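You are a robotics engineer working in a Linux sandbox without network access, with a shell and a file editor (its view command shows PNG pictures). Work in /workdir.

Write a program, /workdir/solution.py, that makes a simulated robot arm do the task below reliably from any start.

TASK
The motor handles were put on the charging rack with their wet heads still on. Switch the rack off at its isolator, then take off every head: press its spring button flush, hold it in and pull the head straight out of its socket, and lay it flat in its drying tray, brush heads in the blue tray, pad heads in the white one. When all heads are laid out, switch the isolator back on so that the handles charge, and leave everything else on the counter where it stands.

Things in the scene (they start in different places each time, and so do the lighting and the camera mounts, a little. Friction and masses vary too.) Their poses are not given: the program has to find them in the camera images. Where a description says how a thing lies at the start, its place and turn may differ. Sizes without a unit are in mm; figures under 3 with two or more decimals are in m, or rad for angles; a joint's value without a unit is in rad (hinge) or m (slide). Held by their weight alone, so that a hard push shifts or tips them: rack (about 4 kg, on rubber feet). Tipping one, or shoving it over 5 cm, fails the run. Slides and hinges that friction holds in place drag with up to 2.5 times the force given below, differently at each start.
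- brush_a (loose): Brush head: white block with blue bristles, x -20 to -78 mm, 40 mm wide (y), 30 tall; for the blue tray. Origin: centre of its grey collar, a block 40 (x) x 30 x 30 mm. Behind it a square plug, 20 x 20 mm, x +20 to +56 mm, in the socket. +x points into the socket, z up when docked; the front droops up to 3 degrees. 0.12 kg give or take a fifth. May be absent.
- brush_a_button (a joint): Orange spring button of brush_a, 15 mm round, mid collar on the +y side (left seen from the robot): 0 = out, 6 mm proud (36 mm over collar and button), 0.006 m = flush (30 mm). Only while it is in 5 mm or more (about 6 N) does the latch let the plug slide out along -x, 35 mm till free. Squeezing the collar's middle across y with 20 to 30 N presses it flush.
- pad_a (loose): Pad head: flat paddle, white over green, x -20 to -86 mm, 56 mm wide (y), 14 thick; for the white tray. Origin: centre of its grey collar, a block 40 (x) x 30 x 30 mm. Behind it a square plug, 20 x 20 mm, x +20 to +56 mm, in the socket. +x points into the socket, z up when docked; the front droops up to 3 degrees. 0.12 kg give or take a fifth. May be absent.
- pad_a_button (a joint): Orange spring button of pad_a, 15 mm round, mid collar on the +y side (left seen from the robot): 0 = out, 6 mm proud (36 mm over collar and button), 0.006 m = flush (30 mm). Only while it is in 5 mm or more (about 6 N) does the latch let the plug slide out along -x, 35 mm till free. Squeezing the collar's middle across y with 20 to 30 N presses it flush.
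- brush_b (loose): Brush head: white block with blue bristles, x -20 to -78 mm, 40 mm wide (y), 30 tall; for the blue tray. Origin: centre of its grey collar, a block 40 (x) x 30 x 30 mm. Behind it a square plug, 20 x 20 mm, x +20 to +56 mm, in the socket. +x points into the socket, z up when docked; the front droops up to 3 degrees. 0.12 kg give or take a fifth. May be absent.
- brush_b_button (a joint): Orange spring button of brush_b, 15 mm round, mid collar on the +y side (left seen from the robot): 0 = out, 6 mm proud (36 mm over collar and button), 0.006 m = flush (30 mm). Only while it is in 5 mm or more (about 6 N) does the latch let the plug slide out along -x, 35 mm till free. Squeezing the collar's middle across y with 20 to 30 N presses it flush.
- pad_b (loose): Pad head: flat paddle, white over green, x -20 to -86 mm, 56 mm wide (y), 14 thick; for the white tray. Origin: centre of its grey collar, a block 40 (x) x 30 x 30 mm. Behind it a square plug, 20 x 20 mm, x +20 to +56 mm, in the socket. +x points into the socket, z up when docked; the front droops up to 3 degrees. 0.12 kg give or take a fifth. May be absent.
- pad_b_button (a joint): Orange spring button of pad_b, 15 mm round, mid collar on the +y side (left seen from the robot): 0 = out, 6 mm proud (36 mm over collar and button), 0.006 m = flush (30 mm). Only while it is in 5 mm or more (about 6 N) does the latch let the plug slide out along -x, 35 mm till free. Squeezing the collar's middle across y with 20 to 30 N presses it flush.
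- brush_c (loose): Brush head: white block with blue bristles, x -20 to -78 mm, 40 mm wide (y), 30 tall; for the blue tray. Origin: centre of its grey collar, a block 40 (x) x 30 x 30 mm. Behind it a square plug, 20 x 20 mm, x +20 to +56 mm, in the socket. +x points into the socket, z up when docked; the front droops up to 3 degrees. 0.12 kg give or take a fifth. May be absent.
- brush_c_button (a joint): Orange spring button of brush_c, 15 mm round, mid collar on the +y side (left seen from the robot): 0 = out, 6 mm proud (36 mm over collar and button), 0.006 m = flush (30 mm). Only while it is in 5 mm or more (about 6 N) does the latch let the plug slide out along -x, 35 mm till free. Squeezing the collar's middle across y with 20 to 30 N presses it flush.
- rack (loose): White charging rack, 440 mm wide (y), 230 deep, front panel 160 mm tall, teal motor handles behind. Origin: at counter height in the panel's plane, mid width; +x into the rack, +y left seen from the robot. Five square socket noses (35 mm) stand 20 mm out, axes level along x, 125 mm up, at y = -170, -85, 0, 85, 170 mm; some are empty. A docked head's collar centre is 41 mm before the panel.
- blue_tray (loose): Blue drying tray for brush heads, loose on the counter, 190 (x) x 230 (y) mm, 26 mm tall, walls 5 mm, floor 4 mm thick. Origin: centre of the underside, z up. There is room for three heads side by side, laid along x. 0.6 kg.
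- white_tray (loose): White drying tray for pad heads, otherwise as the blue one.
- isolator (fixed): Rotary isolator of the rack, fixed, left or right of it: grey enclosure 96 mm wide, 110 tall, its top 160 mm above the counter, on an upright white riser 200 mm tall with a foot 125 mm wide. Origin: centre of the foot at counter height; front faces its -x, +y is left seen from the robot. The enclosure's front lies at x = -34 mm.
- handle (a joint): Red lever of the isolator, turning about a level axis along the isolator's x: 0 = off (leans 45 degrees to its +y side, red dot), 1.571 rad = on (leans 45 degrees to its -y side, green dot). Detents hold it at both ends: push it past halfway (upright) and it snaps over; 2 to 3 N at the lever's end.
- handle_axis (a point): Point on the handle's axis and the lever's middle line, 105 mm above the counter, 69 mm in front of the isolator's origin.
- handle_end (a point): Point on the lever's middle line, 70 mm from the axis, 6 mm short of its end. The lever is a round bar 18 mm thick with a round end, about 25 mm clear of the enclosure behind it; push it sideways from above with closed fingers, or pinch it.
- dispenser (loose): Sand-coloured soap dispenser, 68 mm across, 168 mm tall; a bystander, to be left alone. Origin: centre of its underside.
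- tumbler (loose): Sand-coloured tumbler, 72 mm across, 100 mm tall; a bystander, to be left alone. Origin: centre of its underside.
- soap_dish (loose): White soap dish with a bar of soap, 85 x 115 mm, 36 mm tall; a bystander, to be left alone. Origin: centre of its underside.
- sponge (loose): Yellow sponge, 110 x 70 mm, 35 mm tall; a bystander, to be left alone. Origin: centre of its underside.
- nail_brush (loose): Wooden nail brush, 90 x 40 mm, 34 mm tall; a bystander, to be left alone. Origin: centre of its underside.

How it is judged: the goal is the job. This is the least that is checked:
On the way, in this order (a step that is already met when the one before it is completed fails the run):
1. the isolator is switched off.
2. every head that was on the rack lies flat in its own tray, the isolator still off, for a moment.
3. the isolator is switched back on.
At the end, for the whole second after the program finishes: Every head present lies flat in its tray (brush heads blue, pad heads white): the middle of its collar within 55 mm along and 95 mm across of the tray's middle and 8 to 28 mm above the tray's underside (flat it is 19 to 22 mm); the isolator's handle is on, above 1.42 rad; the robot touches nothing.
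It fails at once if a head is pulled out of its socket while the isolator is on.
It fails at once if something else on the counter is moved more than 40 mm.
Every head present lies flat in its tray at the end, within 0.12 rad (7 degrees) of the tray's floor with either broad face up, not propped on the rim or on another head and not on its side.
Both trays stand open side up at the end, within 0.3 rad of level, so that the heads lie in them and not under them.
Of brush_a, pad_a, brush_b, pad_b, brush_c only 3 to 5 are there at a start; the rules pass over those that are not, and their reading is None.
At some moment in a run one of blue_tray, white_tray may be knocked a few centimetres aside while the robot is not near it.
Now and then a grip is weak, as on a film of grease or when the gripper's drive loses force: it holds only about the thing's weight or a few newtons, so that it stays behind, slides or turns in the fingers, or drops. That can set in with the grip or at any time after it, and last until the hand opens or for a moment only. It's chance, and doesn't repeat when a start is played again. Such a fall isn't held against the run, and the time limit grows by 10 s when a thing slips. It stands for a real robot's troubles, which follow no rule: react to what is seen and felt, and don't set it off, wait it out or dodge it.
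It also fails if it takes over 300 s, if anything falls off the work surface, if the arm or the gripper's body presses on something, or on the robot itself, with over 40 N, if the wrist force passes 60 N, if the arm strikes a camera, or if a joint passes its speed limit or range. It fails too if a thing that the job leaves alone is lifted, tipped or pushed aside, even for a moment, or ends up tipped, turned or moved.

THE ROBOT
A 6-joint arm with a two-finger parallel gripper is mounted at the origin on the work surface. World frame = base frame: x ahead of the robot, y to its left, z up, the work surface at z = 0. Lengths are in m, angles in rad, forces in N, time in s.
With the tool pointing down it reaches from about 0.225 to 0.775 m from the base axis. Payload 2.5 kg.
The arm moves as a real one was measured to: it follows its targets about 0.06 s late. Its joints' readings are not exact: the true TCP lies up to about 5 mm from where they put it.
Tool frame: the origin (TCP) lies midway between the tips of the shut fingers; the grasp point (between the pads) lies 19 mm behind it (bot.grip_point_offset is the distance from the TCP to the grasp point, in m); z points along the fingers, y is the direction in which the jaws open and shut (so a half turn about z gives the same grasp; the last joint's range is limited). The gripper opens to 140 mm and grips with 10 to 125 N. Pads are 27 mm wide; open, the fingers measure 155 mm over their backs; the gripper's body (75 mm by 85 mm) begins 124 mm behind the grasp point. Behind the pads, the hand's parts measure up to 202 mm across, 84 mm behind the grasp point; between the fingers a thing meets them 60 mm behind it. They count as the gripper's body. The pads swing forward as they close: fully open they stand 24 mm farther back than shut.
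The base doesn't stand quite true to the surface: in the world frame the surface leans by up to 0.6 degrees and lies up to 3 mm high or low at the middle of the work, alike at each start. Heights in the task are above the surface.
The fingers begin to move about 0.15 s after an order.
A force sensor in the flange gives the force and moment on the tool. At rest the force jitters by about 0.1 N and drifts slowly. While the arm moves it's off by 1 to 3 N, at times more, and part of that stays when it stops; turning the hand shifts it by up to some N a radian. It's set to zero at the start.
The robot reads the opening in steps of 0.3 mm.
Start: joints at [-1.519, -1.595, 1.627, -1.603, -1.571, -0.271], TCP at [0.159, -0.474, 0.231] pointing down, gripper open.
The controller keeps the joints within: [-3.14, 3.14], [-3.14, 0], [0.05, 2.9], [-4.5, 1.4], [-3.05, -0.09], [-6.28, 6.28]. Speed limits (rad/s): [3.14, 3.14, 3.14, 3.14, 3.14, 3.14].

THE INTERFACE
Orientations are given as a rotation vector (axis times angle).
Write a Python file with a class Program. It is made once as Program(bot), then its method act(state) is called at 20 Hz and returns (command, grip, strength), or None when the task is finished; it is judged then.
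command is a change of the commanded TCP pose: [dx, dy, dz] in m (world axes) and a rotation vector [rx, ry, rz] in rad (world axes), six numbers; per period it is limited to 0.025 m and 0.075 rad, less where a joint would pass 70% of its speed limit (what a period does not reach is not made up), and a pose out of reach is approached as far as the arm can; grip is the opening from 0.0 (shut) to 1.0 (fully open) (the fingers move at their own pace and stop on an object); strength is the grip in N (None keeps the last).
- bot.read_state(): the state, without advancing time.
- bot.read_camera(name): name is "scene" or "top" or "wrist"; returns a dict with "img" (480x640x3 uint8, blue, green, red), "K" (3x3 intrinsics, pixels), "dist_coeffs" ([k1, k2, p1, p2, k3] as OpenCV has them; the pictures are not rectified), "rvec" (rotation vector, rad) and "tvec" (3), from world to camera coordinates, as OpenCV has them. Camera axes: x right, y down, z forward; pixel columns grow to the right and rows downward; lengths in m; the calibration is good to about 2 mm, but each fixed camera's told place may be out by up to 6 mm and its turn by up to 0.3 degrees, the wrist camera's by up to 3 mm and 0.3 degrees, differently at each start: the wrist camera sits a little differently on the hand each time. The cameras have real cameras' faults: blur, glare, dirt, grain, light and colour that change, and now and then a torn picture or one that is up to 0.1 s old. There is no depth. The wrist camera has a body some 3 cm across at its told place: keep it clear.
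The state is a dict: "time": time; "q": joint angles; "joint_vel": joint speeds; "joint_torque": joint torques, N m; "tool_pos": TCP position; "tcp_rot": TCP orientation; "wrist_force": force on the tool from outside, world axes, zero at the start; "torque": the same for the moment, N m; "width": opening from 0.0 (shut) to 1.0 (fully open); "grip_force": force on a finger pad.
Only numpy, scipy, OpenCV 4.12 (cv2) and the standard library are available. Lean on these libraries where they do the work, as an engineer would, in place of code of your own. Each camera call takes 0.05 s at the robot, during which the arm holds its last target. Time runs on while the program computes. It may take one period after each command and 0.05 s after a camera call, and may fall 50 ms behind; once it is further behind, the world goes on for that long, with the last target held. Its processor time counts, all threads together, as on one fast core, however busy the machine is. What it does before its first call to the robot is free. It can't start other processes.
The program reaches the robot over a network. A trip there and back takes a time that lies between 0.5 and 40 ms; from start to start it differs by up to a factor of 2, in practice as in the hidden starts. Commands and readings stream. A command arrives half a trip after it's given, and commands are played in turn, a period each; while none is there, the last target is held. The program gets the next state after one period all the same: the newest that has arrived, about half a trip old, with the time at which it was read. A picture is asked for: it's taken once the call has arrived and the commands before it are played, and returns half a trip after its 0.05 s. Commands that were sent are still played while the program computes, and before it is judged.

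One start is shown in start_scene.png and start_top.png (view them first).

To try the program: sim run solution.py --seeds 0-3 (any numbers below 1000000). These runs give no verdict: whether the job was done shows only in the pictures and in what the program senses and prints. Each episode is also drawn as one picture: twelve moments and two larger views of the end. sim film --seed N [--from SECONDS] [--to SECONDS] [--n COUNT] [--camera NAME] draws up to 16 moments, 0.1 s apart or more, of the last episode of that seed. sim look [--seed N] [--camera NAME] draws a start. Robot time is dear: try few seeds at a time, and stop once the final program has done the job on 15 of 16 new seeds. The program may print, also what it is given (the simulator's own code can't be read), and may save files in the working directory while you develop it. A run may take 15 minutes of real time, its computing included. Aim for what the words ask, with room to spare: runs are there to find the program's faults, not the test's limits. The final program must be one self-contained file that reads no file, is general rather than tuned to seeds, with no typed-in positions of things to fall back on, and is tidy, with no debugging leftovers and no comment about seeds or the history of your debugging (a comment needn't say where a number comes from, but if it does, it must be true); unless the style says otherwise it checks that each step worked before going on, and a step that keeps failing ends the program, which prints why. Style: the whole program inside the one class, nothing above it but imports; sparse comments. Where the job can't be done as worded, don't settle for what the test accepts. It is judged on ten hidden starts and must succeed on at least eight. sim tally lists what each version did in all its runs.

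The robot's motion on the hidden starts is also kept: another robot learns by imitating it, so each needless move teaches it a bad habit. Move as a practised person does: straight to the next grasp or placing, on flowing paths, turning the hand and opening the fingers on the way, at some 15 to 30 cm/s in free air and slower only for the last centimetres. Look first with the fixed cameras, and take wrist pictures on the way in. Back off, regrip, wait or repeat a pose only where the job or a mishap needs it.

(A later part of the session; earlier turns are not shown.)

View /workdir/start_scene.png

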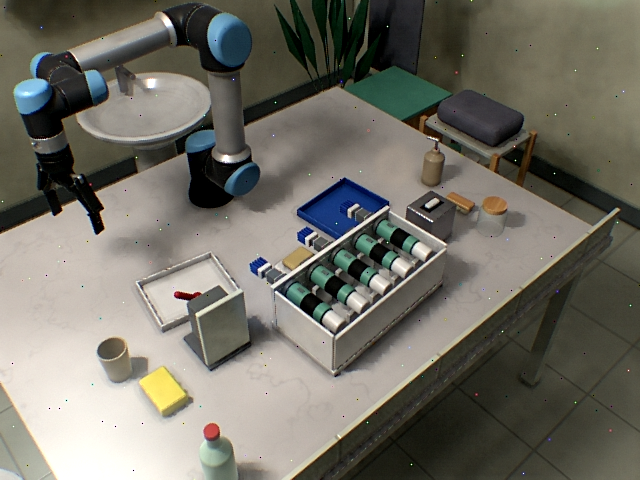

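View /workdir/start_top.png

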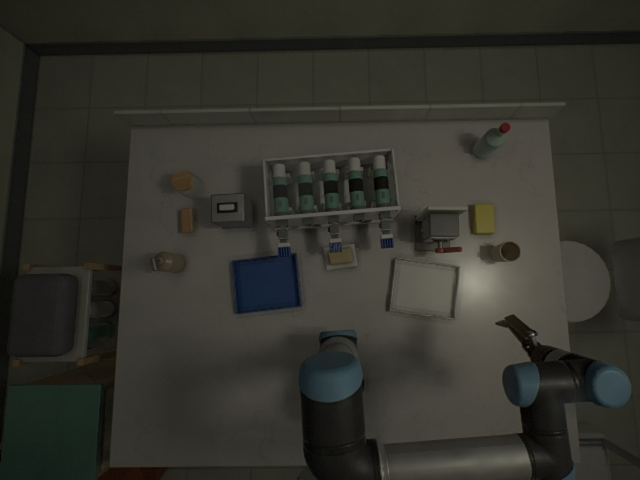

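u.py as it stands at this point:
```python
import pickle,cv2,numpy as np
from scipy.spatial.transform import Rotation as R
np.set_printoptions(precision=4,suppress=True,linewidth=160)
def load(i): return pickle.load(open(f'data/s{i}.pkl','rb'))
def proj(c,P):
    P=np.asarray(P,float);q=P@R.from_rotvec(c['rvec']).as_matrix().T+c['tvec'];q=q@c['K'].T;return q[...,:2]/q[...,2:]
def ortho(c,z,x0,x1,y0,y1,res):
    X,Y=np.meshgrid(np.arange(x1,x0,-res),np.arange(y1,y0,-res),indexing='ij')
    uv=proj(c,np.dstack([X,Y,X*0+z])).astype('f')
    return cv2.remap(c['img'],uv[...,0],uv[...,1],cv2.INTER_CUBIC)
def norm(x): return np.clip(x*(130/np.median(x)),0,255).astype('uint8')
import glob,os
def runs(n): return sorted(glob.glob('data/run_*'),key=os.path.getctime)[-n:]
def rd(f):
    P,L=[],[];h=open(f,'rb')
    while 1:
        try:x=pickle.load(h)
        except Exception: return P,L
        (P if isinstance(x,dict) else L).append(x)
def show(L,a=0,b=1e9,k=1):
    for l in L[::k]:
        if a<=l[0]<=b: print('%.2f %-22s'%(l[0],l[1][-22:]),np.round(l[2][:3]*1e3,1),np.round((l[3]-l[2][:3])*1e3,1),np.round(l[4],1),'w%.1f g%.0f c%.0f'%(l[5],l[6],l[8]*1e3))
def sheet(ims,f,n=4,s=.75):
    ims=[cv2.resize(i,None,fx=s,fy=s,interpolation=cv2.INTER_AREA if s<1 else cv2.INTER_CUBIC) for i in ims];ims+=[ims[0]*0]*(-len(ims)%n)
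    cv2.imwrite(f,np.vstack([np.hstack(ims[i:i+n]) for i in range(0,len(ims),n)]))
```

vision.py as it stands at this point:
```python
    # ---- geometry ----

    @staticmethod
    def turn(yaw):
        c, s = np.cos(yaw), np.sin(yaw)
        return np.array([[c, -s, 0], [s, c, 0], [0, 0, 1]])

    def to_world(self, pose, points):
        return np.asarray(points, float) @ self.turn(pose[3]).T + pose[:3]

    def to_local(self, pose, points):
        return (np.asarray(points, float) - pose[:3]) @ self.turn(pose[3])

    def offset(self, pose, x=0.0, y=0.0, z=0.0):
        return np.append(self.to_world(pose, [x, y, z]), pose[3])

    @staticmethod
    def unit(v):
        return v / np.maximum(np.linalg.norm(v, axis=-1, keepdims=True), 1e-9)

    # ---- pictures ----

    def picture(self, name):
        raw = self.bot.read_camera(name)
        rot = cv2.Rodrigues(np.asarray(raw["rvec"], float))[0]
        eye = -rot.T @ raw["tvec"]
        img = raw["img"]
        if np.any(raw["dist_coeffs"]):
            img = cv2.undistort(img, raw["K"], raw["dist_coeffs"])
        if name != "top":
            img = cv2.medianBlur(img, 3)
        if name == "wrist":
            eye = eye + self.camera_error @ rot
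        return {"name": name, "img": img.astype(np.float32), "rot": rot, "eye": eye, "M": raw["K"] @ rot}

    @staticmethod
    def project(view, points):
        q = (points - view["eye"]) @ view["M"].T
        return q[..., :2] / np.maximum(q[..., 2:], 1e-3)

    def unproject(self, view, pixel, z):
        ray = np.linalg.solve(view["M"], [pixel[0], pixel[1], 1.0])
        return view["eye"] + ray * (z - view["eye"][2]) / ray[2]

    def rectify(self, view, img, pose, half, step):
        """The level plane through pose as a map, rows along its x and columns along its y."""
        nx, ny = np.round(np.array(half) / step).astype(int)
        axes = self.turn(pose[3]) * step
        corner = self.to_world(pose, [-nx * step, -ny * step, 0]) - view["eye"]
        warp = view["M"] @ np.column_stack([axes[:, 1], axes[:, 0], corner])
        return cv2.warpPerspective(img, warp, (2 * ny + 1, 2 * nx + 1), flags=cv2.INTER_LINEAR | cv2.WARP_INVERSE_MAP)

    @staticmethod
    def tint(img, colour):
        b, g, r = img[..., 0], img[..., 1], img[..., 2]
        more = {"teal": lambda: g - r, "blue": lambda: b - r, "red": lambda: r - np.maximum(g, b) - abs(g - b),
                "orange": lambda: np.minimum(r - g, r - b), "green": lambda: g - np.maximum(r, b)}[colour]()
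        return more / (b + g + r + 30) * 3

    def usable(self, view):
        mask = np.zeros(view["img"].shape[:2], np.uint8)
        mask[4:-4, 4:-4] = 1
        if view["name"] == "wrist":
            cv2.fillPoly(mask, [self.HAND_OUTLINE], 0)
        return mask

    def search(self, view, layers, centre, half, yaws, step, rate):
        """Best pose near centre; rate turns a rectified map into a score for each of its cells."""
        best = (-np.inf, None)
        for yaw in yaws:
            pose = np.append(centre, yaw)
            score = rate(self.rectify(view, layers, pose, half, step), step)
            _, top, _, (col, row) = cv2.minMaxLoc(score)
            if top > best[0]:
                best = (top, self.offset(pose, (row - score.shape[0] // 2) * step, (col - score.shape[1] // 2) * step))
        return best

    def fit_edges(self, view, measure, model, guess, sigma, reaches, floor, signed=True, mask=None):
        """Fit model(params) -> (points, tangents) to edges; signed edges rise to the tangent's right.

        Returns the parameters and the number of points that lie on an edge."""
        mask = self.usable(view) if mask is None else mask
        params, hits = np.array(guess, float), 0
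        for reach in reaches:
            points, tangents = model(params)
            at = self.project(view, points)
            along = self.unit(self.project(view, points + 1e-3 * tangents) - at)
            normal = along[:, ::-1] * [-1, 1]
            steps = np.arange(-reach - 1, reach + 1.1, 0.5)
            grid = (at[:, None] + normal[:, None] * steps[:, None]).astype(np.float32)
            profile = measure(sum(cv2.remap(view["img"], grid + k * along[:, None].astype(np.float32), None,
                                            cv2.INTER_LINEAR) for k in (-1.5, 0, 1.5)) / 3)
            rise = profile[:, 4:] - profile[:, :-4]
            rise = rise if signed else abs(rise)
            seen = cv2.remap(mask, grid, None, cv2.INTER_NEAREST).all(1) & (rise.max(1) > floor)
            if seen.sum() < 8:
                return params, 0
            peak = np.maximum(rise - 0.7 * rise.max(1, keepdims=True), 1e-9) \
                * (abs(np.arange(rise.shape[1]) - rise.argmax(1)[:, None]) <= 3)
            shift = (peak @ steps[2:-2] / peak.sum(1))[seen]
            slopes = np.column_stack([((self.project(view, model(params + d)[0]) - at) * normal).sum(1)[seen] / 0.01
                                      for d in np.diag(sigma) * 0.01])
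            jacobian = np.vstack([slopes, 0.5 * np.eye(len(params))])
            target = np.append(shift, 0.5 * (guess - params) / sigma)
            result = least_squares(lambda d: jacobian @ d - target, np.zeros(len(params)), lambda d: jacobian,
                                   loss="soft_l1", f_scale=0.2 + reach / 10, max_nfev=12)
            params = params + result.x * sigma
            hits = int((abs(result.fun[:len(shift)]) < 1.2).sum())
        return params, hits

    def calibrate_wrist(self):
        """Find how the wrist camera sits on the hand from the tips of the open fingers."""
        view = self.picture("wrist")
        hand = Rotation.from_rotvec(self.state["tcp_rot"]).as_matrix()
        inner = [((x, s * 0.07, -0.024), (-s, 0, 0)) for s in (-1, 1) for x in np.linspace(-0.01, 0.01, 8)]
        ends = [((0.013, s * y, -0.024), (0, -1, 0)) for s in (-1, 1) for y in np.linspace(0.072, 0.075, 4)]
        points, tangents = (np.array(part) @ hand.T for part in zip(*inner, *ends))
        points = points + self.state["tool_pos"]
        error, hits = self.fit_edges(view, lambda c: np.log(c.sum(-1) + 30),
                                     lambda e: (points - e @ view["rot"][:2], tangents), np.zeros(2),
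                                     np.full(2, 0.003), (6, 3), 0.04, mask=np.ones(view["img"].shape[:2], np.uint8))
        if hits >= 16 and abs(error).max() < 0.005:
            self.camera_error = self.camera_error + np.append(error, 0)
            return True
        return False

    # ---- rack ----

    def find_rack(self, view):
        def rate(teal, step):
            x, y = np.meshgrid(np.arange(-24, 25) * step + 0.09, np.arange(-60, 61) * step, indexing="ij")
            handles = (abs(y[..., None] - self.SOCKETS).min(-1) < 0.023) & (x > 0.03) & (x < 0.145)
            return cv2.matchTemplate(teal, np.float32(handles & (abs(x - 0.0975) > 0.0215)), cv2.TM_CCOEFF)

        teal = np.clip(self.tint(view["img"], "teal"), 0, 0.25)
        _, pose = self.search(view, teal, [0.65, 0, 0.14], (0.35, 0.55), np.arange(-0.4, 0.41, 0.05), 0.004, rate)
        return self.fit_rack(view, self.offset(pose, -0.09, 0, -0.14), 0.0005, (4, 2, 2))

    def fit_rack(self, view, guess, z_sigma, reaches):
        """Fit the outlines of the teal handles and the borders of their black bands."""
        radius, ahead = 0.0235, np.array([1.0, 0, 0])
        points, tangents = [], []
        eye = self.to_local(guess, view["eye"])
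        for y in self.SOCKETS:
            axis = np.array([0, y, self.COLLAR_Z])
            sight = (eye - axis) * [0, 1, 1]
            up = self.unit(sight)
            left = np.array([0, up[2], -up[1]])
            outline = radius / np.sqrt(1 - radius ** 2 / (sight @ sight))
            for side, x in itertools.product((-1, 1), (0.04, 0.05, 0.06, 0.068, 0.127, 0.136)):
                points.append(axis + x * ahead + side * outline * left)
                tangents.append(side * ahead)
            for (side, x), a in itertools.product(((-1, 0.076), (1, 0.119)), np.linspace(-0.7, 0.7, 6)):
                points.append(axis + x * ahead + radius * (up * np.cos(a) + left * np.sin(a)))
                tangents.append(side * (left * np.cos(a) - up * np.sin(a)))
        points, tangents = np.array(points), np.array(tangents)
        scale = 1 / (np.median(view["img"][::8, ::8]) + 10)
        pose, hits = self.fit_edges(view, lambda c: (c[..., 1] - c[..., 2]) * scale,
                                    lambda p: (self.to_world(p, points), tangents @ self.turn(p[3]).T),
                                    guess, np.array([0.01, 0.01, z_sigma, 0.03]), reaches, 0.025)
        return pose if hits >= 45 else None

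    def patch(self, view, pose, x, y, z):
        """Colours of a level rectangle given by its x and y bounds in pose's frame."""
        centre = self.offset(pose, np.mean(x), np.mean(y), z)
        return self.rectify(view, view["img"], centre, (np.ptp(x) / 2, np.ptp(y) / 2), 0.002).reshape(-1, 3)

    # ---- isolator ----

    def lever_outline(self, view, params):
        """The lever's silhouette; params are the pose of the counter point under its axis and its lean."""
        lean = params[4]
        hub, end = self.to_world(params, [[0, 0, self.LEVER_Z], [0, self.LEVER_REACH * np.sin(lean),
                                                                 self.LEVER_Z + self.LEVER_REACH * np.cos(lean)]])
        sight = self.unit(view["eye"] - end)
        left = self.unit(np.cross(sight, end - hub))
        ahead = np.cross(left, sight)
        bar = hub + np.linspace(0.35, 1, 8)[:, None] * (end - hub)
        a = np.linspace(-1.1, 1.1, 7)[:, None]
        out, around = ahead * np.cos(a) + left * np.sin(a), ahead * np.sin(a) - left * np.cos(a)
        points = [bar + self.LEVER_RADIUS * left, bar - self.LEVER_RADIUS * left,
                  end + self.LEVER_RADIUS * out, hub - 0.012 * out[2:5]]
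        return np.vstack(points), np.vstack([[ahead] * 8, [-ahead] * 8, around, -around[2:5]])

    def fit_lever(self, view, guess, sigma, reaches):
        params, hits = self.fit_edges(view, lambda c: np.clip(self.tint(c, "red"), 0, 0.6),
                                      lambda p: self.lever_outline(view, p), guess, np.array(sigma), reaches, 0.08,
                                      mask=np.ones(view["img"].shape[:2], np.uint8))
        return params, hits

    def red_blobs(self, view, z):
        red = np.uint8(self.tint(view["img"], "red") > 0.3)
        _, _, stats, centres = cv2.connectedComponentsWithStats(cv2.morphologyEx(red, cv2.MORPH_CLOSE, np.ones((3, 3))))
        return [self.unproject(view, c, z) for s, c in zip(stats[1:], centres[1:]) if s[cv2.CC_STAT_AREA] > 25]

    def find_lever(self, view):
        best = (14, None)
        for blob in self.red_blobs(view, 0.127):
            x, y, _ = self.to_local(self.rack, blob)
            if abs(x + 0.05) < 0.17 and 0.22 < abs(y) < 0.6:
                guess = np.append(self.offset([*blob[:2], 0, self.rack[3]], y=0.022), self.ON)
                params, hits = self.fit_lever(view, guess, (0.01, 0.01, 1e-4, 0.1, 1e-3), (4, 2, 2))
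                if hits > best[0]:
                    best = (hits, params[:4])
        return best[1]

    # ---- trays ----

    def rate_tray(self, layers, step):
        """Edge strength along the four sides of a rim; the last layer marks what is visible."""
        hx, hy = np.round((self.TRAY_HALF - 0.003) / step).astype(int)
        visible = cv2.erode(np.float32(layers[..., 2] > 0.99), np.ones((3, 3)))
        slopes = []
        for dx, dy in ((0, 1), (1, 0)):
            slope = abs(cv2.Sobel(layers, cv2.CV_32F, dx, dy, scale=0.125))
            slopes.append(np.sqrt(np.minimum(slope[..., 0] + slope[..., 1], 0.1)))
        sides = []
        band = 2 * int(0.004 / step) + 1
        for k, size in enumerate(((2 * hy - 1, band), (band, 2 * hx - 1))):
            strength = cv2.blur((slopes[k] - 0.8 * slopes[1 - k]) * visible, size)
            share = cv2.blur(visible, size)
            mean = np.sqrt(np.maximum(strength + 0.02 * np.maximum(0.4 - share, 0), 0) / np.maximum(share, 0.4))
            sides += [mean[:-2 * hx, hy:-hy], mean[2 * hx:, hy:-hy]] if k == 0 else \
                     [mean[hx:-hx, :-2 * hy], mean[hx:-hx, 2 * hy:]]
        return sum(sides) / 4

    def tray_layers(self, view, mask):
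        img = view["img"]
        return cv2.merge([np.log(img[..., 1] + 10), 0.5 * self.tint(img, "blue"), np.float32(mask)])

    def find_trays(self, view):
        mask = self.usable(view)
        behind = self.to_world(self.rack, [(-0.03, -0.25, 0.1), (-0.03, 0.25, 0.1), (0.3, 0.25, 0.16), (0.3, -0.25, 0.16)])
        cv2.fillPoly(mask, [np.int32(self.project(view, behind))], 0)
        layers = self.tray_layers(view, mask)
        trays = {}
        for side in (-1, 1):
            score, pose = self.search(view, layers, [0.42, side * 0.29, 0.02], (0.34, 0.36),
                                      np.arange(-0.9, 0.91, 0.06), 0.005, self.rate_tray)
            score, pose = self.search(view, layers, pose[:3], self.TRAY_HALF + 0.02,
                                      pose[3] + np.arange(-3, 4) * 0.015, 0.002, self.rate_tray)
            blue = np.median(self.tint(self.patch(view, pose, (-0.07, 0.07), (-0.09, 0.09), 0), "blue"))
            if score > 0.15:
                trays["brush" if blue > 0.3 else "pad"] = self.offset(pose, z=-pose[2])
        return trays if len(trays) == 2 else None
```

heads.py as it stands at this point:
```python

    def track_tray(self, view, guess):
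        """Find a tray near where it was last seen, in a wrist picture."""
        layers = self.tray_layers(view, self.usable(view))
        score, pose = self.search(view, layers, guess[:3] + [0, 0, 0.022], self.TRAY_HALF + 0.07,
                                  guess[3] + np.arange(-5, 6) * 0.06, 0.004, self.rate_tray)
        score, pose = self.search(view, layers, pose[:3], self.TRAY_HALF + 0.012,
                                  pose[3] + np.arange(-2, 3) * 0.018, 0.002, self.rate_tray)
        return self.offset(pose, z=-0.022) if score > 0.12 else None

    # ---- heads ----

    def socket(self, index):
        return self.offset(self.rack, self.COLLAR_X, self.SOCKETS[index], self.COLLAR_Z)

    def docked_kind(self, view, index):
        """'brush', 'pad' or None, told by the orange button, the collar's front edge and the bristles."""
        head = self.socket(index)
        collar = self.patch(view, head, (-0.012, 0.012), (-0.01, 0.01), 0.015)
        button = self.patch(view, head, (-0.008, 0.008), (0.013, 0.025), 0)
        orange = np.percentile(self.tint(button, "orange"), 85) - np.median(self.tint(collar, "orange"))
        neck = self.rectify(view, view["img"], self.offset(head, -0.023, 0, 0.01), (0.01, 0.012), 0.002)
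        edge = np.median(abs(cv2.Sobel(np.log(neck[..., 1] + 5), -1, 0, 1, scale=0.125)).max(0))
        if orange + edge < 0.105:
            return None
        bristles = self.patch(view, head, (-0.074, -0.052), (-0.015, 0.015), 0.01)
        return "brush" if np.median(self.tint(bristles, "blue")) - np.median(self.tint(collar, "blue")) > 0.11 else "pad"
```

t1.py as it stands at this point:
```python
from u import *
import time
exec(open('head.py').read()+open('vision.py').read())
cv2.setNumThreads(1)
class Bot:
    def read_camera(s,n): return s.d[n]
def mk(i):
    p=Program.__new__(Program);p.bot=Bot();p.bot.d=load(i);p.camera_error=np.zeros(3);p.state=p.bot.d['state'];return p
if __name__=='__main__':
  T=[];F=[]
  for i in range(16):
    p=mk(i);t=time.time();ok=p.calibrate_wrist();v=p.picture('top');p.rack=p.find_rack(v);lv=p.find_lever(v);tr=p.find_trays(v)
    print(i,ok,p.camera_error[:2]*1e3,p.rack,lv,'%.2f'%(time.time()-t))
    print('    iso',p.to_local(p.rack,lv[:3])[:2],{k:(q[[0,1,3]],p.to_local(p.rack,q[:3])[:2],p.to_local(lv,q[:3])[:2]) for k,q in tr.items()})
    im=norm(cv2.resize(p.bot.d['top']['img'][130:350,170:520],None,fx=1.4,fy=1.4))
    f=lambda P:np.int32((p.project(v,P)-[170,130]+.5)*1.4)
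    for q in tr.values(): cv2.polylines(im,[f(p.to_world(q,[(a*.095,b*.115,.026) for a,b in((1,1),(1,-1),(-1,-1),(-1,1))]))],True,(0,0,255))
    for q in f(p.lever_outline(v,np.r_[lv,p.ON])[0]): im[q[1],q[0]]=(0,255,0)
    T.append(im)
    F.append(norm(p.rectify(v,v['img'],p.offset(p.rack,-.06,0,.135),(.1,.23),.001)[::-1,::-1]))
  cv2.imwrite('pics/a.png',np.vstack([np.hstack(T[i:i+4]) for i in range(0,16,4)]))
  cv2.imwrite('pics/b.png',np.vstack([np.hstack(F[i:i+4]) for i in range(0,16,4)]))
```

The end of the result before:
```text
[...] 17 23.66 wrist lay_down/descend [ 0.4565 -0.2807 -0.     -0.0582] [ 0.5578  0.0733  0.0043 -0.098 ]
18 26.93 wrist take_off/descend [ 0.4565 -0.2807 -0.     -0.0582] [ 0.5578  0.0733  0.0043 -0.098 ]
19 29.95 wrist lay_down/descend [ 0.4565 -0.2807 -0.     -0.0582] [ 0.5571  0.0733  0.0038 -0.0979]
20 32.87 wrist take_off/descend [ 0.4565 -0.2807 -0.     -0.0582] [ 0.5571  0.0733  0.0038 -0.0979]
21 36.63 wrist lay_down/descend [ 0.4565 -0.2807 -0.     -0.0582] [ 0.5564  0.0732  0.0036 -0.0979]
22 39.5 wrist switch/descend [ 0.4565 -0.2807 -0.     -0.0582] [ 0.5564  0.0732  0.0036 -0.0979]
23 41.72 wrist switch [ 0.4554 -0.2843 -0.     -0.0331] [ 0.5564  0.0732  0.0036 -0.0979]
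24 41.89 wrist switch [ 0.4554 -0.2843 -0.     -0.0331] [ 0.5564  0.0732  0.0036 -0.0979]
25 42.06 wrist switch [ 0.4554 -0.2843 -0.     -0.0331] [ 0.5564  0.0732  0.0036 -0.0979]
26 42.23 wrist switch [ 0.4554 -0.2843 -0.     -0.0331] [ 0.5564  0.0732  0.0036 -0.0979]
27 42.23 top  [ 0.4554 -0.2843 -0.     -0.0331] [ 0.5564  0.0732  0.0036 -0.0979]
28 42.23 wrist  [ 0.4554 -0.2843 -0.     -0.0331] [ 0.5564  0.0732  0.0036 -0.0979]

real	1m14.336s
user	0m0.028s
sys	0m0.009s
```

```bash
cd /workdir; python3 -c "
from u import *
P,L=rd(runs(1)[0])
print([(round(l[0],1),l[1],np.round(l[4]).tolist(),round(l[2][2],4)) for l in L if np.linalg.norm(l[4]-[-7,-2.5,-1])>13])
for i in (11,12,13,14,15,16,17,18,19,20,21,22):print(i,P[i]['trays'])
sheet([P[i]['img'] for i in (4,5,8,11,14,17,19,21,22,26,27,16)],'pics/a.png')"
```

View /workdir/pics/a.png

```text
[(2.8, 'switch/glide', [-9.0, -15.0, 6.0], np.float64(0.1481)), (10.6, 'lay_down', [-6.0, 1.0, 12.0], np.float64(0.0166)), (10.6, 'lay_down', [-4.0, 1.0, 15.0], np.float64(0.0166)), (24.7, 'lay_down', [-18.0, -10.0, 30.0], np.float64(0.0183)), (24.8, 'lay_down', [-21.0, -13.0, 43.0], np.float64(0.0183)), (37.7, 'lay_down', [-6.0, 1.0, 15.0], np.float64(0.0174)), (37.8, 'lay_down', [-3.0, 1.0, 17.0], np.float64(0.0174)), (40.3, 'switch/glide', [-10.0, 14.0, 9.0], np.float64(0.146)), (40.4, 'switch/glide', [-8.0, 10.0, 7.0], np.float64(0.1481))]
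11 {'pad': array([ 0.3153, -0.323 ,  0.0018, -0.255 ]), 'brush': array([ 0.3578,  0.3719,  0.    , -0.06  ])}
12 {'pad': array([ 0.3083, -0.3277,  0.0018, -0.231 ]), 'brush': array([ 0.3578,  0.3719,  0.    , -0.06  ])}
13 {'pad': array([ 0.3083, -0.3277,  0.0018, -0.249 ]), 'brush': array([ 0.3578,  0.3719,  0.    , -0.06  ])}
14 {'pad': array([ 0.3083, -0.3277,  0.0018, -0.249 ]), 'brush': array([ 0.3578,  0.3719,  0.0021, -0.06  ])}
15 {'pad': array([ 0.3083, -0.3277,  0.0018, -0.249 ]), 'brush': array([ 0.3586,  0.3859,  0.0021, -0.06  ])}
16 {'pad': array([ 0.3083, -0.3277,  0.0018, -0.249 ]), 'brush': array([ 0.3566,  0.386 ,  0.0021, -0.06  ])}
17 {'pad': array([ 0.3083, -0.3277,  0.0018, -0.249 ]), 'brush': array([ 0.3566,  0.386 ,  0.0043, -0.06  ])}
18 {'pad': array([ 0.3083, -0.3277,  0.0018, -0.249 ]), 'brush': array([ 0.3563,  0.38  ,  0.0043, -0.06  ])}
19 {'pad': array([ 0.3083, -0.3277,  0.0018, -0.249 ]), 'brush': array([ 0.3563,  0.38  ,  0.0038, -0.06  ])}
20 {'pad': array([ 0.3083, -0.3277,  0.0018, -0.249 ]), 'brush': array([ 0.3582,  0.3779,  0.0038, -0.042 ])}
21 {'pad': array([ 0.3083, -0.3277,  0.0036, -0.249 ]), 'brush': array([ 0.3582,  0.3779,  0.0038, -0.042 ])}
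22 {'pad': array([ 0.3097, -0.33  ,  0.0036, -0.267 ]), 'brush': array([ 0.3582,  0.3779,  0.0038, -0.042 ])}
```

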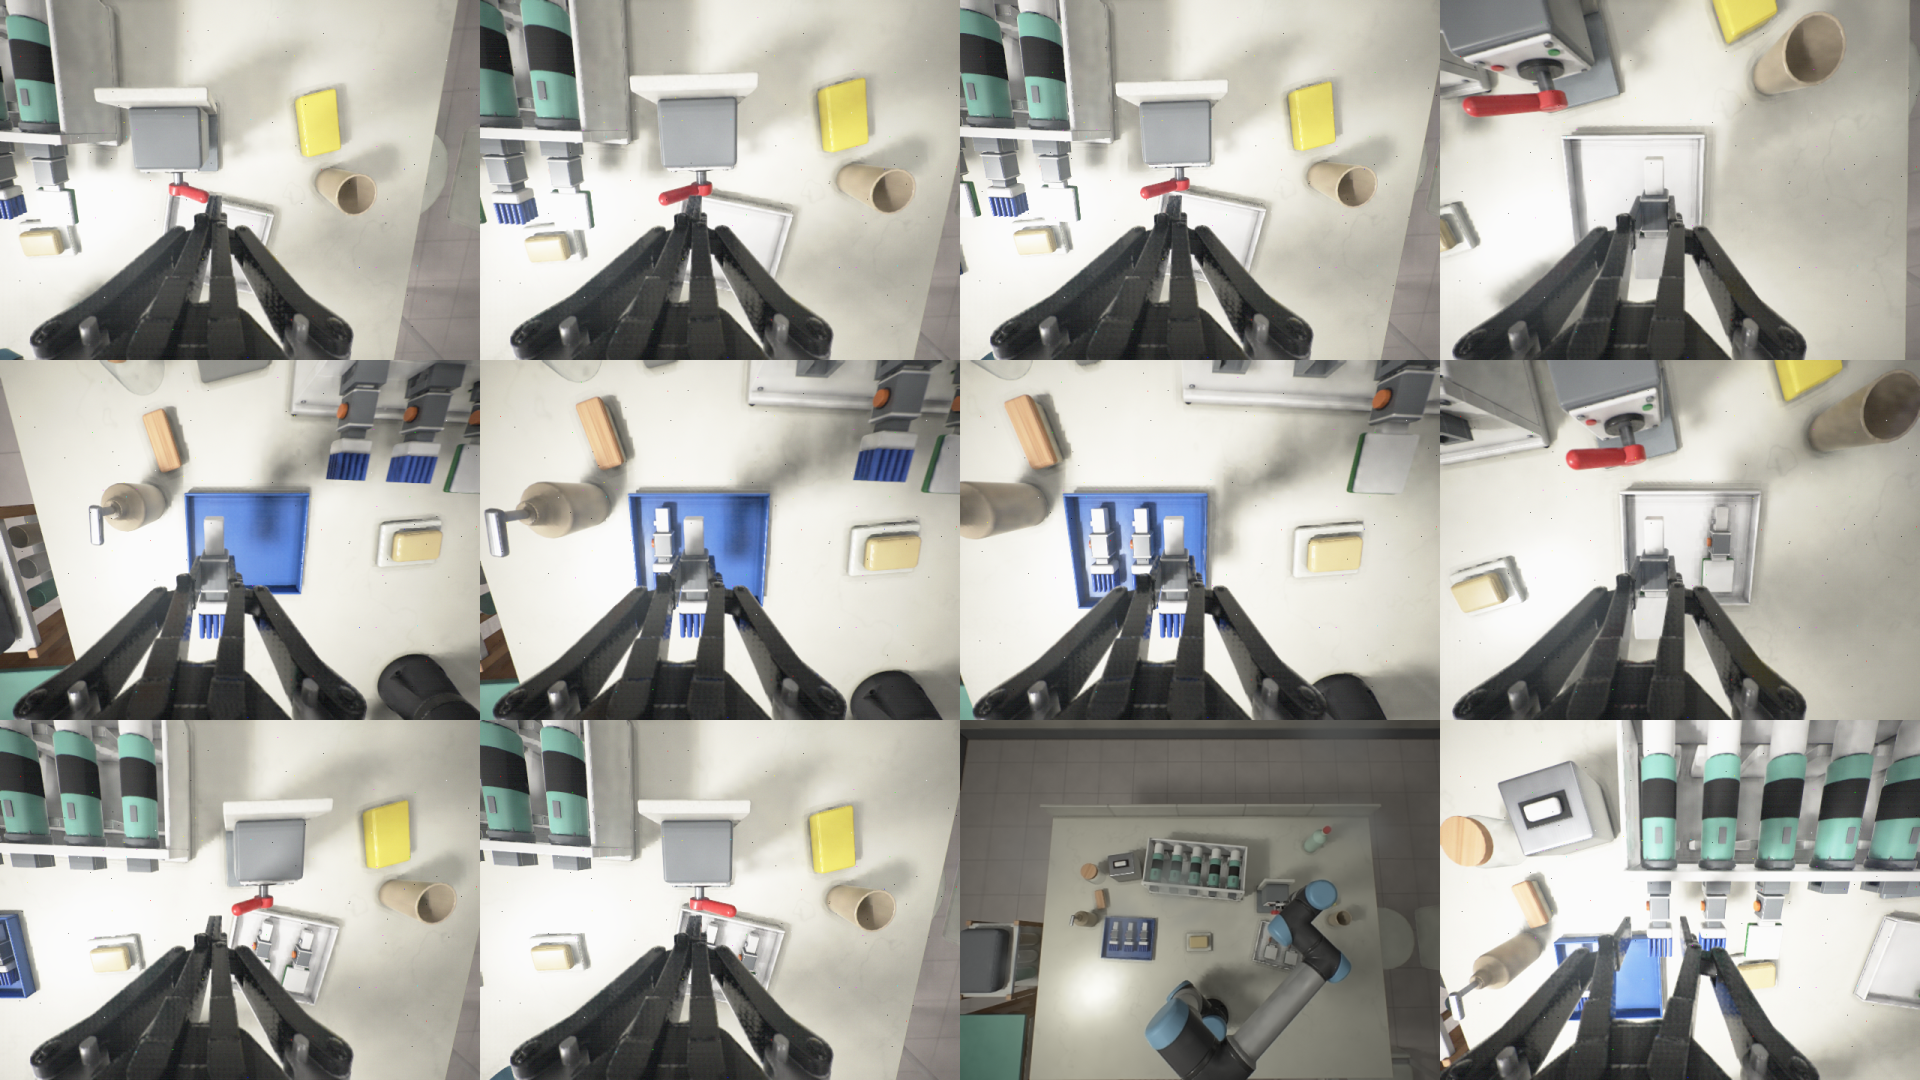

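```bash
cd /workdir; cat > t3.py <<'E'
from t1 import *
def setup(d):
    p=Program.__new__(Program);p.bot=Bot();p.bot.d={d['name']:d};p.camera_error=d['err']
    for k in('rack','lever','trays','docked'):setattr(p,k,d[k])
    return p,p.picture(d['name'])
def crop(d,v,p,pts,c,h,s):
    x0,y0=max(int(c[0])-h,0),max(int(c[1])-h,0);im=np.zeros((2*h,2*h,3),'u1');a=d['img'][y0:y0+2*h,x0:x0+2*h];im[:a.shape[0],:a.shape[1]]=a
    im=cv2.resize(im,None,fx=s,fy=s,interpolation=cv2.INTER_CUBIC)
    for q in (p.project(v,np.array(pts))-[x0,y0]+.5)*s: cv2.circle(im,tuple(np.int32(q)),1,(0,200,0),-1)
    return im
if __name__=='__main__':
  P,L=rd(runs(1)[0]);T=[]
  for i,lean in((4,-1),(5,1),(8,1),(11,1),(21,1),(22,1),(26,-1),(3,-1)):
    p,v=setup(P[i]);lv=P[5]['lever'];pts=p.lever_outline(v,np.r_[lv,lean*.785])[0]
    T.append(crop(P[i],v,p,pts,p.project(v,pts).mean(0),80,3))
  for i,k in((12,'pad'),(21,'pad'),(17,'brush'),(19,'brush')):
    p,v=setup(P[i]);q=P[i+1]['trays'][k];pts=p.to_world(q,[(a*.095,b*.115,.026) for a in np.linspace(-1,1,9) for b in np.linspace(-1,1,9) if max(abs(a),abs(b))==1])
    T.append(crop(P[i],v,p,pts,p.project(v,pts).mean(0),120,2))
  sheet(T,'pics/a.png',4,1)
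E
python3 t3.py
```

View /workdir/pics/a.png

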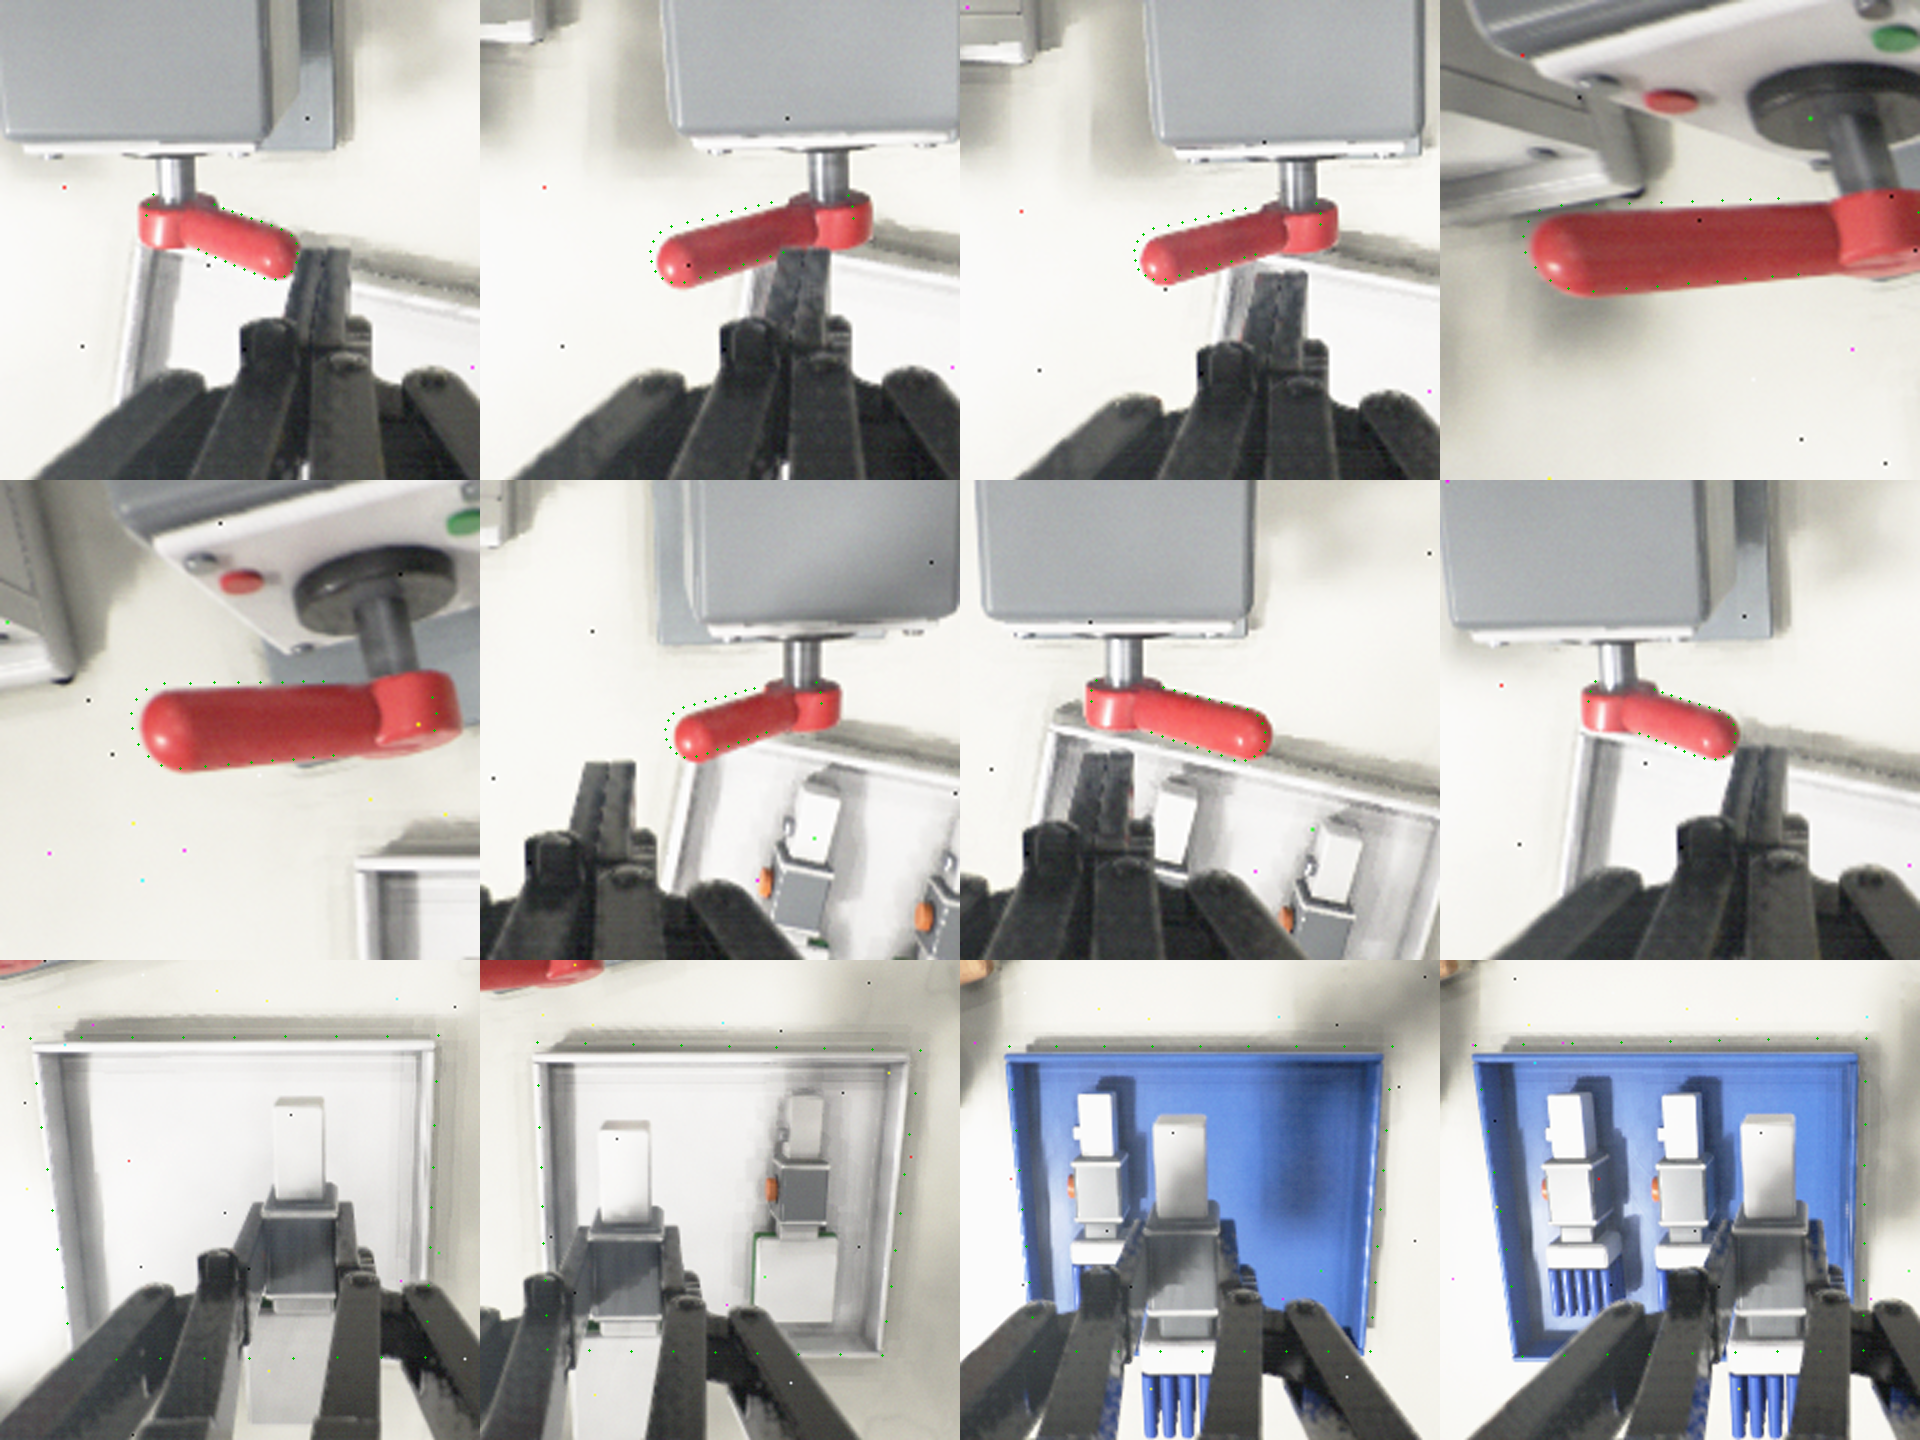

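```bash
cd /workdir; cat > t4.py <<'E'
from t3 import *
P,L=rd(runs(1)[0]);show(L,24.3,25.05);show(L,18.2,18.8)
V=[(setup(P[i]),l) for i,l in((4,-1),(5,1),(8,1),(11,1),(21,1),(22,1),(26,-1),(3,-1),(23,-1))]
p=V[0][0][0]
def outline(v,pose,lean,reach,r,hr):
    hub,end=p.to_world(pose,[[0,0,.105],[0,reach*np.sin(lean),.105+reach*np.cos(lean)]])
    sight=p.unit(v['eye']-end);left=p.unit(np.cross(sight,end-hub));ahead=np.cross(left,sight)
    bar=hub+np.linspace(.4,.95,8)[:,None]*(end-hub);a=np.linspace(-1.1,1.1,7)[:,None]
    out,around=ahead*np.cos(a)+left*np.sin(a),ahead*np.sin(a)-left*np.cos(a)
    ax=p.turn(pose[3])[:,0]*np.sign(lean);back=p.unit(np.cross(ax,v['eye']-hub))
    return np.vstack([bar+r*left,bar-r*left,end+r*out,hub+hr*back+np.linspace(-.005,.005,5)[:,None]*ax]),np.vstack([[ahead]*8,[-ahead]*8,around,[-ax]*5])
for (q,v),l in V:
    x,h=q.fit_edges(v,lambda c:np.clip(q.tint(c,'red'),0,.6),lambda x:outline(v,x,l*.785,*x[4:]),np.r_[.4555,-.2825,.002,-.05,.067,.009,.014],np.array([.01,.01,1e-4,.05,.01,.003,.003]),(8,4,2,2),.08,mask=np.ones((480,640),'u1'));print(x,h)
E
python3 t4.py
```

```text
24.32 lay_down               [369.3 379.4  26.9] [-0.1  0.8 12.6] [-7.4 -3.4 -0. ] w28.5 g32 c0
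24.38 lay_down               [369.3 379.3  24.2] [-0.2  0.4  9.1] [-7.7 -2.3 -2. ] w28.5 g32 c0
24.43 lay_down               [369.3 379.2  22.4] [-0.3  0.1  6.1] [-7.7 -3.5 -1.5] w28.5 g32 c0
24.48 lay_down               [369.3 379.2  21. ] [-0.3 -0.1  4.2] [-8.5 -2.8 -2.3] w28.5 g32 c0
24.52 lay_down               [369.3 379.2  19.8] [-0.2 -0.1  3.2] [-8.1 -2.8 -1.6] w28.5 g32 c0
24.57 lay_down               [369.3 379.2  18.5] [-0.  -0.1  3. ] [-5.8 -3.5  2.5] w28.5 g32 c0
24.62 lay_down               [369.3 379.2  17.3] [ 0.2 -0.1  3.1] [-5.4 -3.7  3.4] w28.5 g32 c0
24.68 lay_down               [369.3 379.2  16. ] [ 0.3 -0.   3.3] [-6.2 -3.1  3.6] w28.5 g32 c0
24.73 lay_down               [369.7 379.3  18.3] [0. 0. 0.] [-17.9 -10.   29.9] w28.5 g34 c0
24.77 lay_down               [369.7 379.3  18.3] [ 0.2  0.  -0.3] [-20.7 -12.8  43. ] w28.5 g36 c0
24.82 lay_down               [369.7 379.3  18.3] [0.1 0.  0.1] [-7.7 -2.  -2. ] w28.5 g32 c0
24.88 lay_down               [369.7 379.3  18.3] [0.1 0.  0.2] [-8.1 -2.4 -1.6] w28.5 g32 c0
24.93 lay_down               [369.7 379.3  18.3] [0.  0.  0.1] [-9.  -0.2 -1.5] w34.5 g4 c0
24.98 ke_off/leave_for/glide [369.7 379.3  18.5] [ 0.   0.  -0.2] [-7.6 -2.8 -0.2] w46.0 g0 c0
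25.02 ke_off/leave_for/glide [369.7 379.3  19.4] [ 0.   0.  -1.1] [-7.7 -2.7 -0.5] w47.9 g0 c0
18.24 lay_down               [374.  447.6  57.6] [ 0.3 -1.  21.9] [-9.5 -4.2 -2.7] w28.5 g32 c0
18.29 lay_down               [373.8 448.   48.9] [ 0.3 -1.  21.6] [-6.  -3.4 -0.9] w28.5 g32 c0
18.34 lay_down               [373.7 448.3  40.9] [ 0.3 -1.  20.7] [-7.9 -3.3 -0.8] w28.5 g32 c0
18.39 lay_down               [373.6 448.6  34. ] [ 0.2 -0.9 18.7] [-7.  -2.5 -0.6] w28.5 g32 c0
18.44 lay_down               [373.5 448.8  28.5] [ 0.1 -0.8 15.8] [-8.4 -2.  -1.4] w28.5 g32 c0
18.49 lay_down               [373.5 449.   24.6] [-0.  -0.6 12.4] [-7.5 -2.5 -2.3] w28.5 g32 c0
18.54 lay_down               [373.5 449.   22. ] [-0.1 -0.5  8.8] [-7.9 -2.2 -1.5] w28.5 g32 c0
18.59 lay_down               [373.5 449.1  20.2] [-0.2 -0.4  6. ] [-8.2 -2.3 -2. ] w28.5 g32 c0
18.64 lay_down               [373.5 449.1  18.8] [-0.2 -0.3  4.1] [-8.2 -2.  -2.4] w28.5 g32 c0
18.69 lay_down               [373.5 449.1  17.6] [-0.2 -0.2  3.2] [-7.  -2.9  1. ] w28.5 g32 c0
18.74 lay_down               [373.6 448.9  19.4] [0. 0. 0.] [-6.6 -4.5  3.3] w28.5 g32 c0
18.79 lay_down               [373.6 448.9  19.4] [ 0.1  0.1 -1. ] [-5.2 -2.9  2.3] w28.5 g32 c0
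[ 0.4564 -0.281   0.002  -0.0382  0.0691  0.0081  0.0143] 28
[ 0.4563 -0.2846  0.002  -0.033   0.0695  0.008   0.0143] 27
[ 0.4556 -0.2848  0.002  -0.0453  0.0693  0.0082  0.0145] 28
[ 0.4543 -0.2847  0.002  -0.0487  0.0687  0.0085  0.0143] 28
[ 0.4552 -0.2842  0.002  -0.0388  0.0683  0.0085  0.0146] 28
[ 0.4564 -0.2853  0.002  -0.0309  0.0698  0.0083  0.0145] 28
[ 0.4564 -0.2811  0.002  -0.0361  0.0696  0.0086  0.0144] 28
[ 0.4562 -0.2813  0.002  -0.0383  0.0696  0.008   0.0146] 28
[ 0.4562 -0.2811  0.002  -0.0337  0.0696  0.0085  0.0144] 28
```

```bash
cd /workdir; python3 - <<'E'
s=open('vision.py').read()
a=s.index("        bar = hub + np.linspace");b=s.index("    def fit_lever")
s=s[:a]+'''        bar = hub + np.linspace(0.4, 0.95, 8)[:, None] * (end - hub)
        a = np.linspace(-1.1, 1.1, 7)[:, None]
        out, around = ahead * np.cos(a) + left * np.sin(a), ahead * np.sin(a) - left * np.cos(a)
        axis = self.turn(params[3])[:, 0] * np.copysign(1, lean)
        heel = hub + 0.016 * self.unit(np.cross(axis, view["eye"] - hub)) + np.linspace(-0.005, 0.005, 6)[:, None] * axis
        radius = self.LEVER_RADIUS - 0.0005
        return (np.vstack([bar + radius * left, bar - radius * left, end + radius * out, heel]),
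                np.vstack([[ahead] * 8, [-ahead] * 8, around, [-axis] * 6]))

'''+s[b:]
open('vision.py','w').write(s)
s=open('heads.py').read()
a=s.index("    def track_tray");b=s.index("    # ---- heads")
s=s[:a]+'''    def track_tray(self, view, kind):
        """Find a tray near where it was last seen, in a wrist picture, and fit its rim."""
        guess, mask = self.trays[kind], self.usable(view)
        score, pose = self.search(view, self.tray_layers(view, mask), guess[:3] + [0, 0, 0.022], self.TRAY_HALF + 0.075,
                                  guess[3] + np.arange(-6, 7) * 0.06, 0.004, self.rate_tray)
        points, tangents = [], []
        for inset, sign in ((0, 1),) if kind == "brush" else ((0, 1), (0.005, -1)):
            corners = (self.TRAY_HALF - inset) * np.array([(1, 1), (1, -1), (-1, -1), (-1, 1)])
            for a, b in zip(corners, np.roll(corners, -1, 0)):
                points += [(*(a + share * (b - a)), self.TRAY_RIM) for share in np.linspace(0.06, 0.94, 18)]
                tangents += [(*self.unit(b - a) * sign, 0)] * 18
        measure = (lambda c: self.tint(c, "blue") / 3) if kind == "brush" else (lambda c: np.log(c.sum(-1) + 30))
        pose, hits = self.fit_edges(view, measure, lambda p: (self.to_world(p, points), tangents @ self.turn(p[3]).T),
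                                    self.offset(pose, z=-0.022), np.array([0.005, 0.005, 0.003, 0.03]),
                                    (12, 4, 2) if kind == "brush" else (5, 3, 2), 0.015, mask=mask)
        self.dbg = score, hits
        return pose if score > 0.12 and hits > 0.2 * len(points) else None

'''+s[b:]+'''    def rate_head(self, layers, step, kind, on_side):
        """How well a head's outline and colours, seen from above, match at each cell of a map."""
        visible = cv2.erode(np.float32(layers[..., 4] > 0.99), np.ones((3, 3)))
        across, along = (np.sqrt(np.minimum(abs(cv2.Sobel(layers[..., :2], cv2.CV_32F, dx, dy, scale=0.125)).sum(-1), 0.12))
                         for dx, dy in ((1, 0), (0, 1)))
        sums = cv2.integral(cv2.merge([
            cv2.dilate(across - along, np.ones((1, 3))) * visible, cv2.dilate(along - across, np.ones((3, 1))) * visible,
            (across + along) * visible, layers[..., 1] * visible, layers[..., 2] * visible, layers[..., 3] * visible]))
        side, end, busy, blue, orange, green = range(6)
        rows, cols = np.array(visible.shape) - 2 * np.round(np.array(self.HEAD_HALF) / step).astype(int)

        def mean(layer, x0, x1, y0, y1):
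            r0, r1, c0, c1 = (int(round(v / 1000 / step)) + int(round(h / step))
                              for v, h in zip((x0, x1, y0, y1), np.repeat(self.HEAD_HALF, 2)))
            a, b, c, d = (sums[r:r + rows, c:c + cols, layer] for r in (r0, r1 + 1) for c in (c0, c1 + 1))
            return (a - b - c + d) / ((r1 - r0 + 1) * (c1 - c0 + 1))

        tip, half = {"brush": (-78, 15 if on_side else 20), "pad": (-86, 7 if on_side else 28)}[kind]
        score = sum(mean(side, x0, x1, s * y, s * y) * weight for s in (-1, 1)
                    for x0, x1, y, weight in ((24, 54, 10, 0.7), (-18, 18, 15, 1), (tip + 2, -32, half, 1.2)))
        score += sum(mean(end, x, x, -y, y) * 0.6 for x, y in ((56, 8), (19, 13), (-19, 13), (tip, half - 2)))
        if on_side:
            score += 1.2 * mean(orange, -4, 4, -4, 4)
        else:
            score += 1.2 * np.maximum(mean(orange, -4, 4, 16, 20), mean(orange, -4, 4, -20, -16))
        if kind == "brush":
            score += np.minimum(mean(blue, -74, -52, -12, 12) - mean(blue, -42, -32, -12, 12), 0.3) * 1.5
            score -= mean(blue, -42, 50, -6, 6).clip(0)
        else:
            score += mean(green, -80, -36, 2 - half, half - 2) - mean(blue, -80, 50, -6, 6).clip(0)
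            score -= 0 if on_side else 1.5 * (mean(busy, -78, -38, -20, 20) - 0.12)
        return score

    def head_layers(self, view, mask):
        img = view["img"]
        return [np.log(img[..., 1] + 10), 0.5 * self.tint(img, "blue"), np.clip(self.tint(img, "orange") - 0.3, 0, 0.3),
                np.clip(self.tint(img, "green") - 0.1, 0, 0.3), np.float32(mask)]

    def find_head(self, view, kind, near, radius, yaws, mask):
        """The best match for a head lying within radius of near: (score, pose of its collar, on its side)."""
        layers = cv2.merge(self.head_layers(view, mask))
        found = []
        for on_side in (False, True):
            lift = 0.02 if on_side else 0.013

            def rate(cells, step):
                return self.rate_head(cells, step, kind, on_side)

            score, pose = self.search(view, layers, near + [0, 0, lift], np.add(self.HEAD_HALF, radius), yaws, 0.002, rate)
            score, pose = self.search(view, layers, pose[:3], np.add(self.HEAD_HALF, 0.006),
                                      pose[3] + np.arange(-2, 3) * 0.03, 0.002, rate)
            found.append((score, self.offset(pose, z=-lift), on_side))
        self.dbg = [f[0] for f in found]
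        return max(found, key=lambda match: match[0])

'''
open('heads.py','w').write(s)
s=open('head.py').read()
s=s.replace("    LEVER_Z,","    HEAD_HALF = (0.09, 0.032)\n    LEVER_Z,")
open('head.py','w').write(s)
E
cat > t1h.py <<'E'
E
sed -i "s/open('vision.py').read())/open('vision.py').read()+open('heads.py').read())/" t1.py
cat > t4.py <<'E'
from t3 import *
P,L=rd(runs(1)[0])
for i,k in((11,'pad'),(12,'pad'),(21,'pad'),(14,'brush'),(15,'brush'),(17,'brush'),(19,'brush')):
    p,v=setup(P[i]);t=time.time();print(i,p.track_tray(v,k),p.dbg,time.time()-t)
for i,k,s in((21,'pad',-.048),(17,'brush',.064),(19,'brush',.064),(19,'brush',0),(11,'pad',.048),(14,'brush',-.064)):
    p,v=setup(P[i]);t=time.time();near=p.to_world(p.trays[k],[.013,s,.019])
    r=p.find_head(v,k,near,.03,np.arange(-3.14,3.14,.1),p.usable(v));print(i,k,p.to_local(p.trays[k],r[1][:3]),r[1][3],p.dbg,time.time()-t)
E
python3 t4.py
```

```text
11 [ 0.3065 -0.3252  0.0008 -0.2472] (0.3721129894256592, 68) 0.02303314208984375
12 [ 0.3067 -0.325   0.0012 -0.2499] (0.3719894289970398, 66) 0.016687870025634766
21 [ 0.3068 -0.327   0.0015 -0.246 ] (0.3712438941001892, 82) 0.014653444290161133
14 [ 0.3531  0.3839  0.0014 -0.0584] (0.36912426352500916, 42) 0.015695571899414062
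15 [ 0.3528  0.3839  0.0013 -0.0586] (0.3601047396659851, 42) 0.012587547302246094
17 [ 0.3528  0.3835  0.0012 -0.057 ] (0.3804400861263275, 42) 0.014182329177856445
19 [ 0.3524  0.3838  0.0009 -0.0558] (0.36920589208602905, 40) 0.012554168701171875
21 pad [ 0.015 -0.05   0.019] -0.23999999999999755 [1.4496667628330053, 0.8950112870114793] 0.15178203582763672
17 brush [0.0092 0.0721 0.019 ] 3.0600000000000054 [1.0448359689041946, 0.8704584927485788] 0.1424694061279297
19 brush [0.0092 0.0721 0.019 ] 3.0600000000000054 [1.3711319499356165, 1.3690255984837347] 0.1414632797241211
19 brush [ 0.0154 -0.0059  0.019 ] -3.14 [0.8293792767665985, 0.8148037444926186] 0.1495811939239502
11 pad [-0.0032  0.0809  0.019 ] 2.900000000000005 [0.8020750851647083, 0.8845210925075888] 0.14005231857299805
14 brush [ 0.0086 -0.0903  0.019 ] -3.14 [0.39288022361628216, 0.5332018461701437] 0.1387767791748047
```

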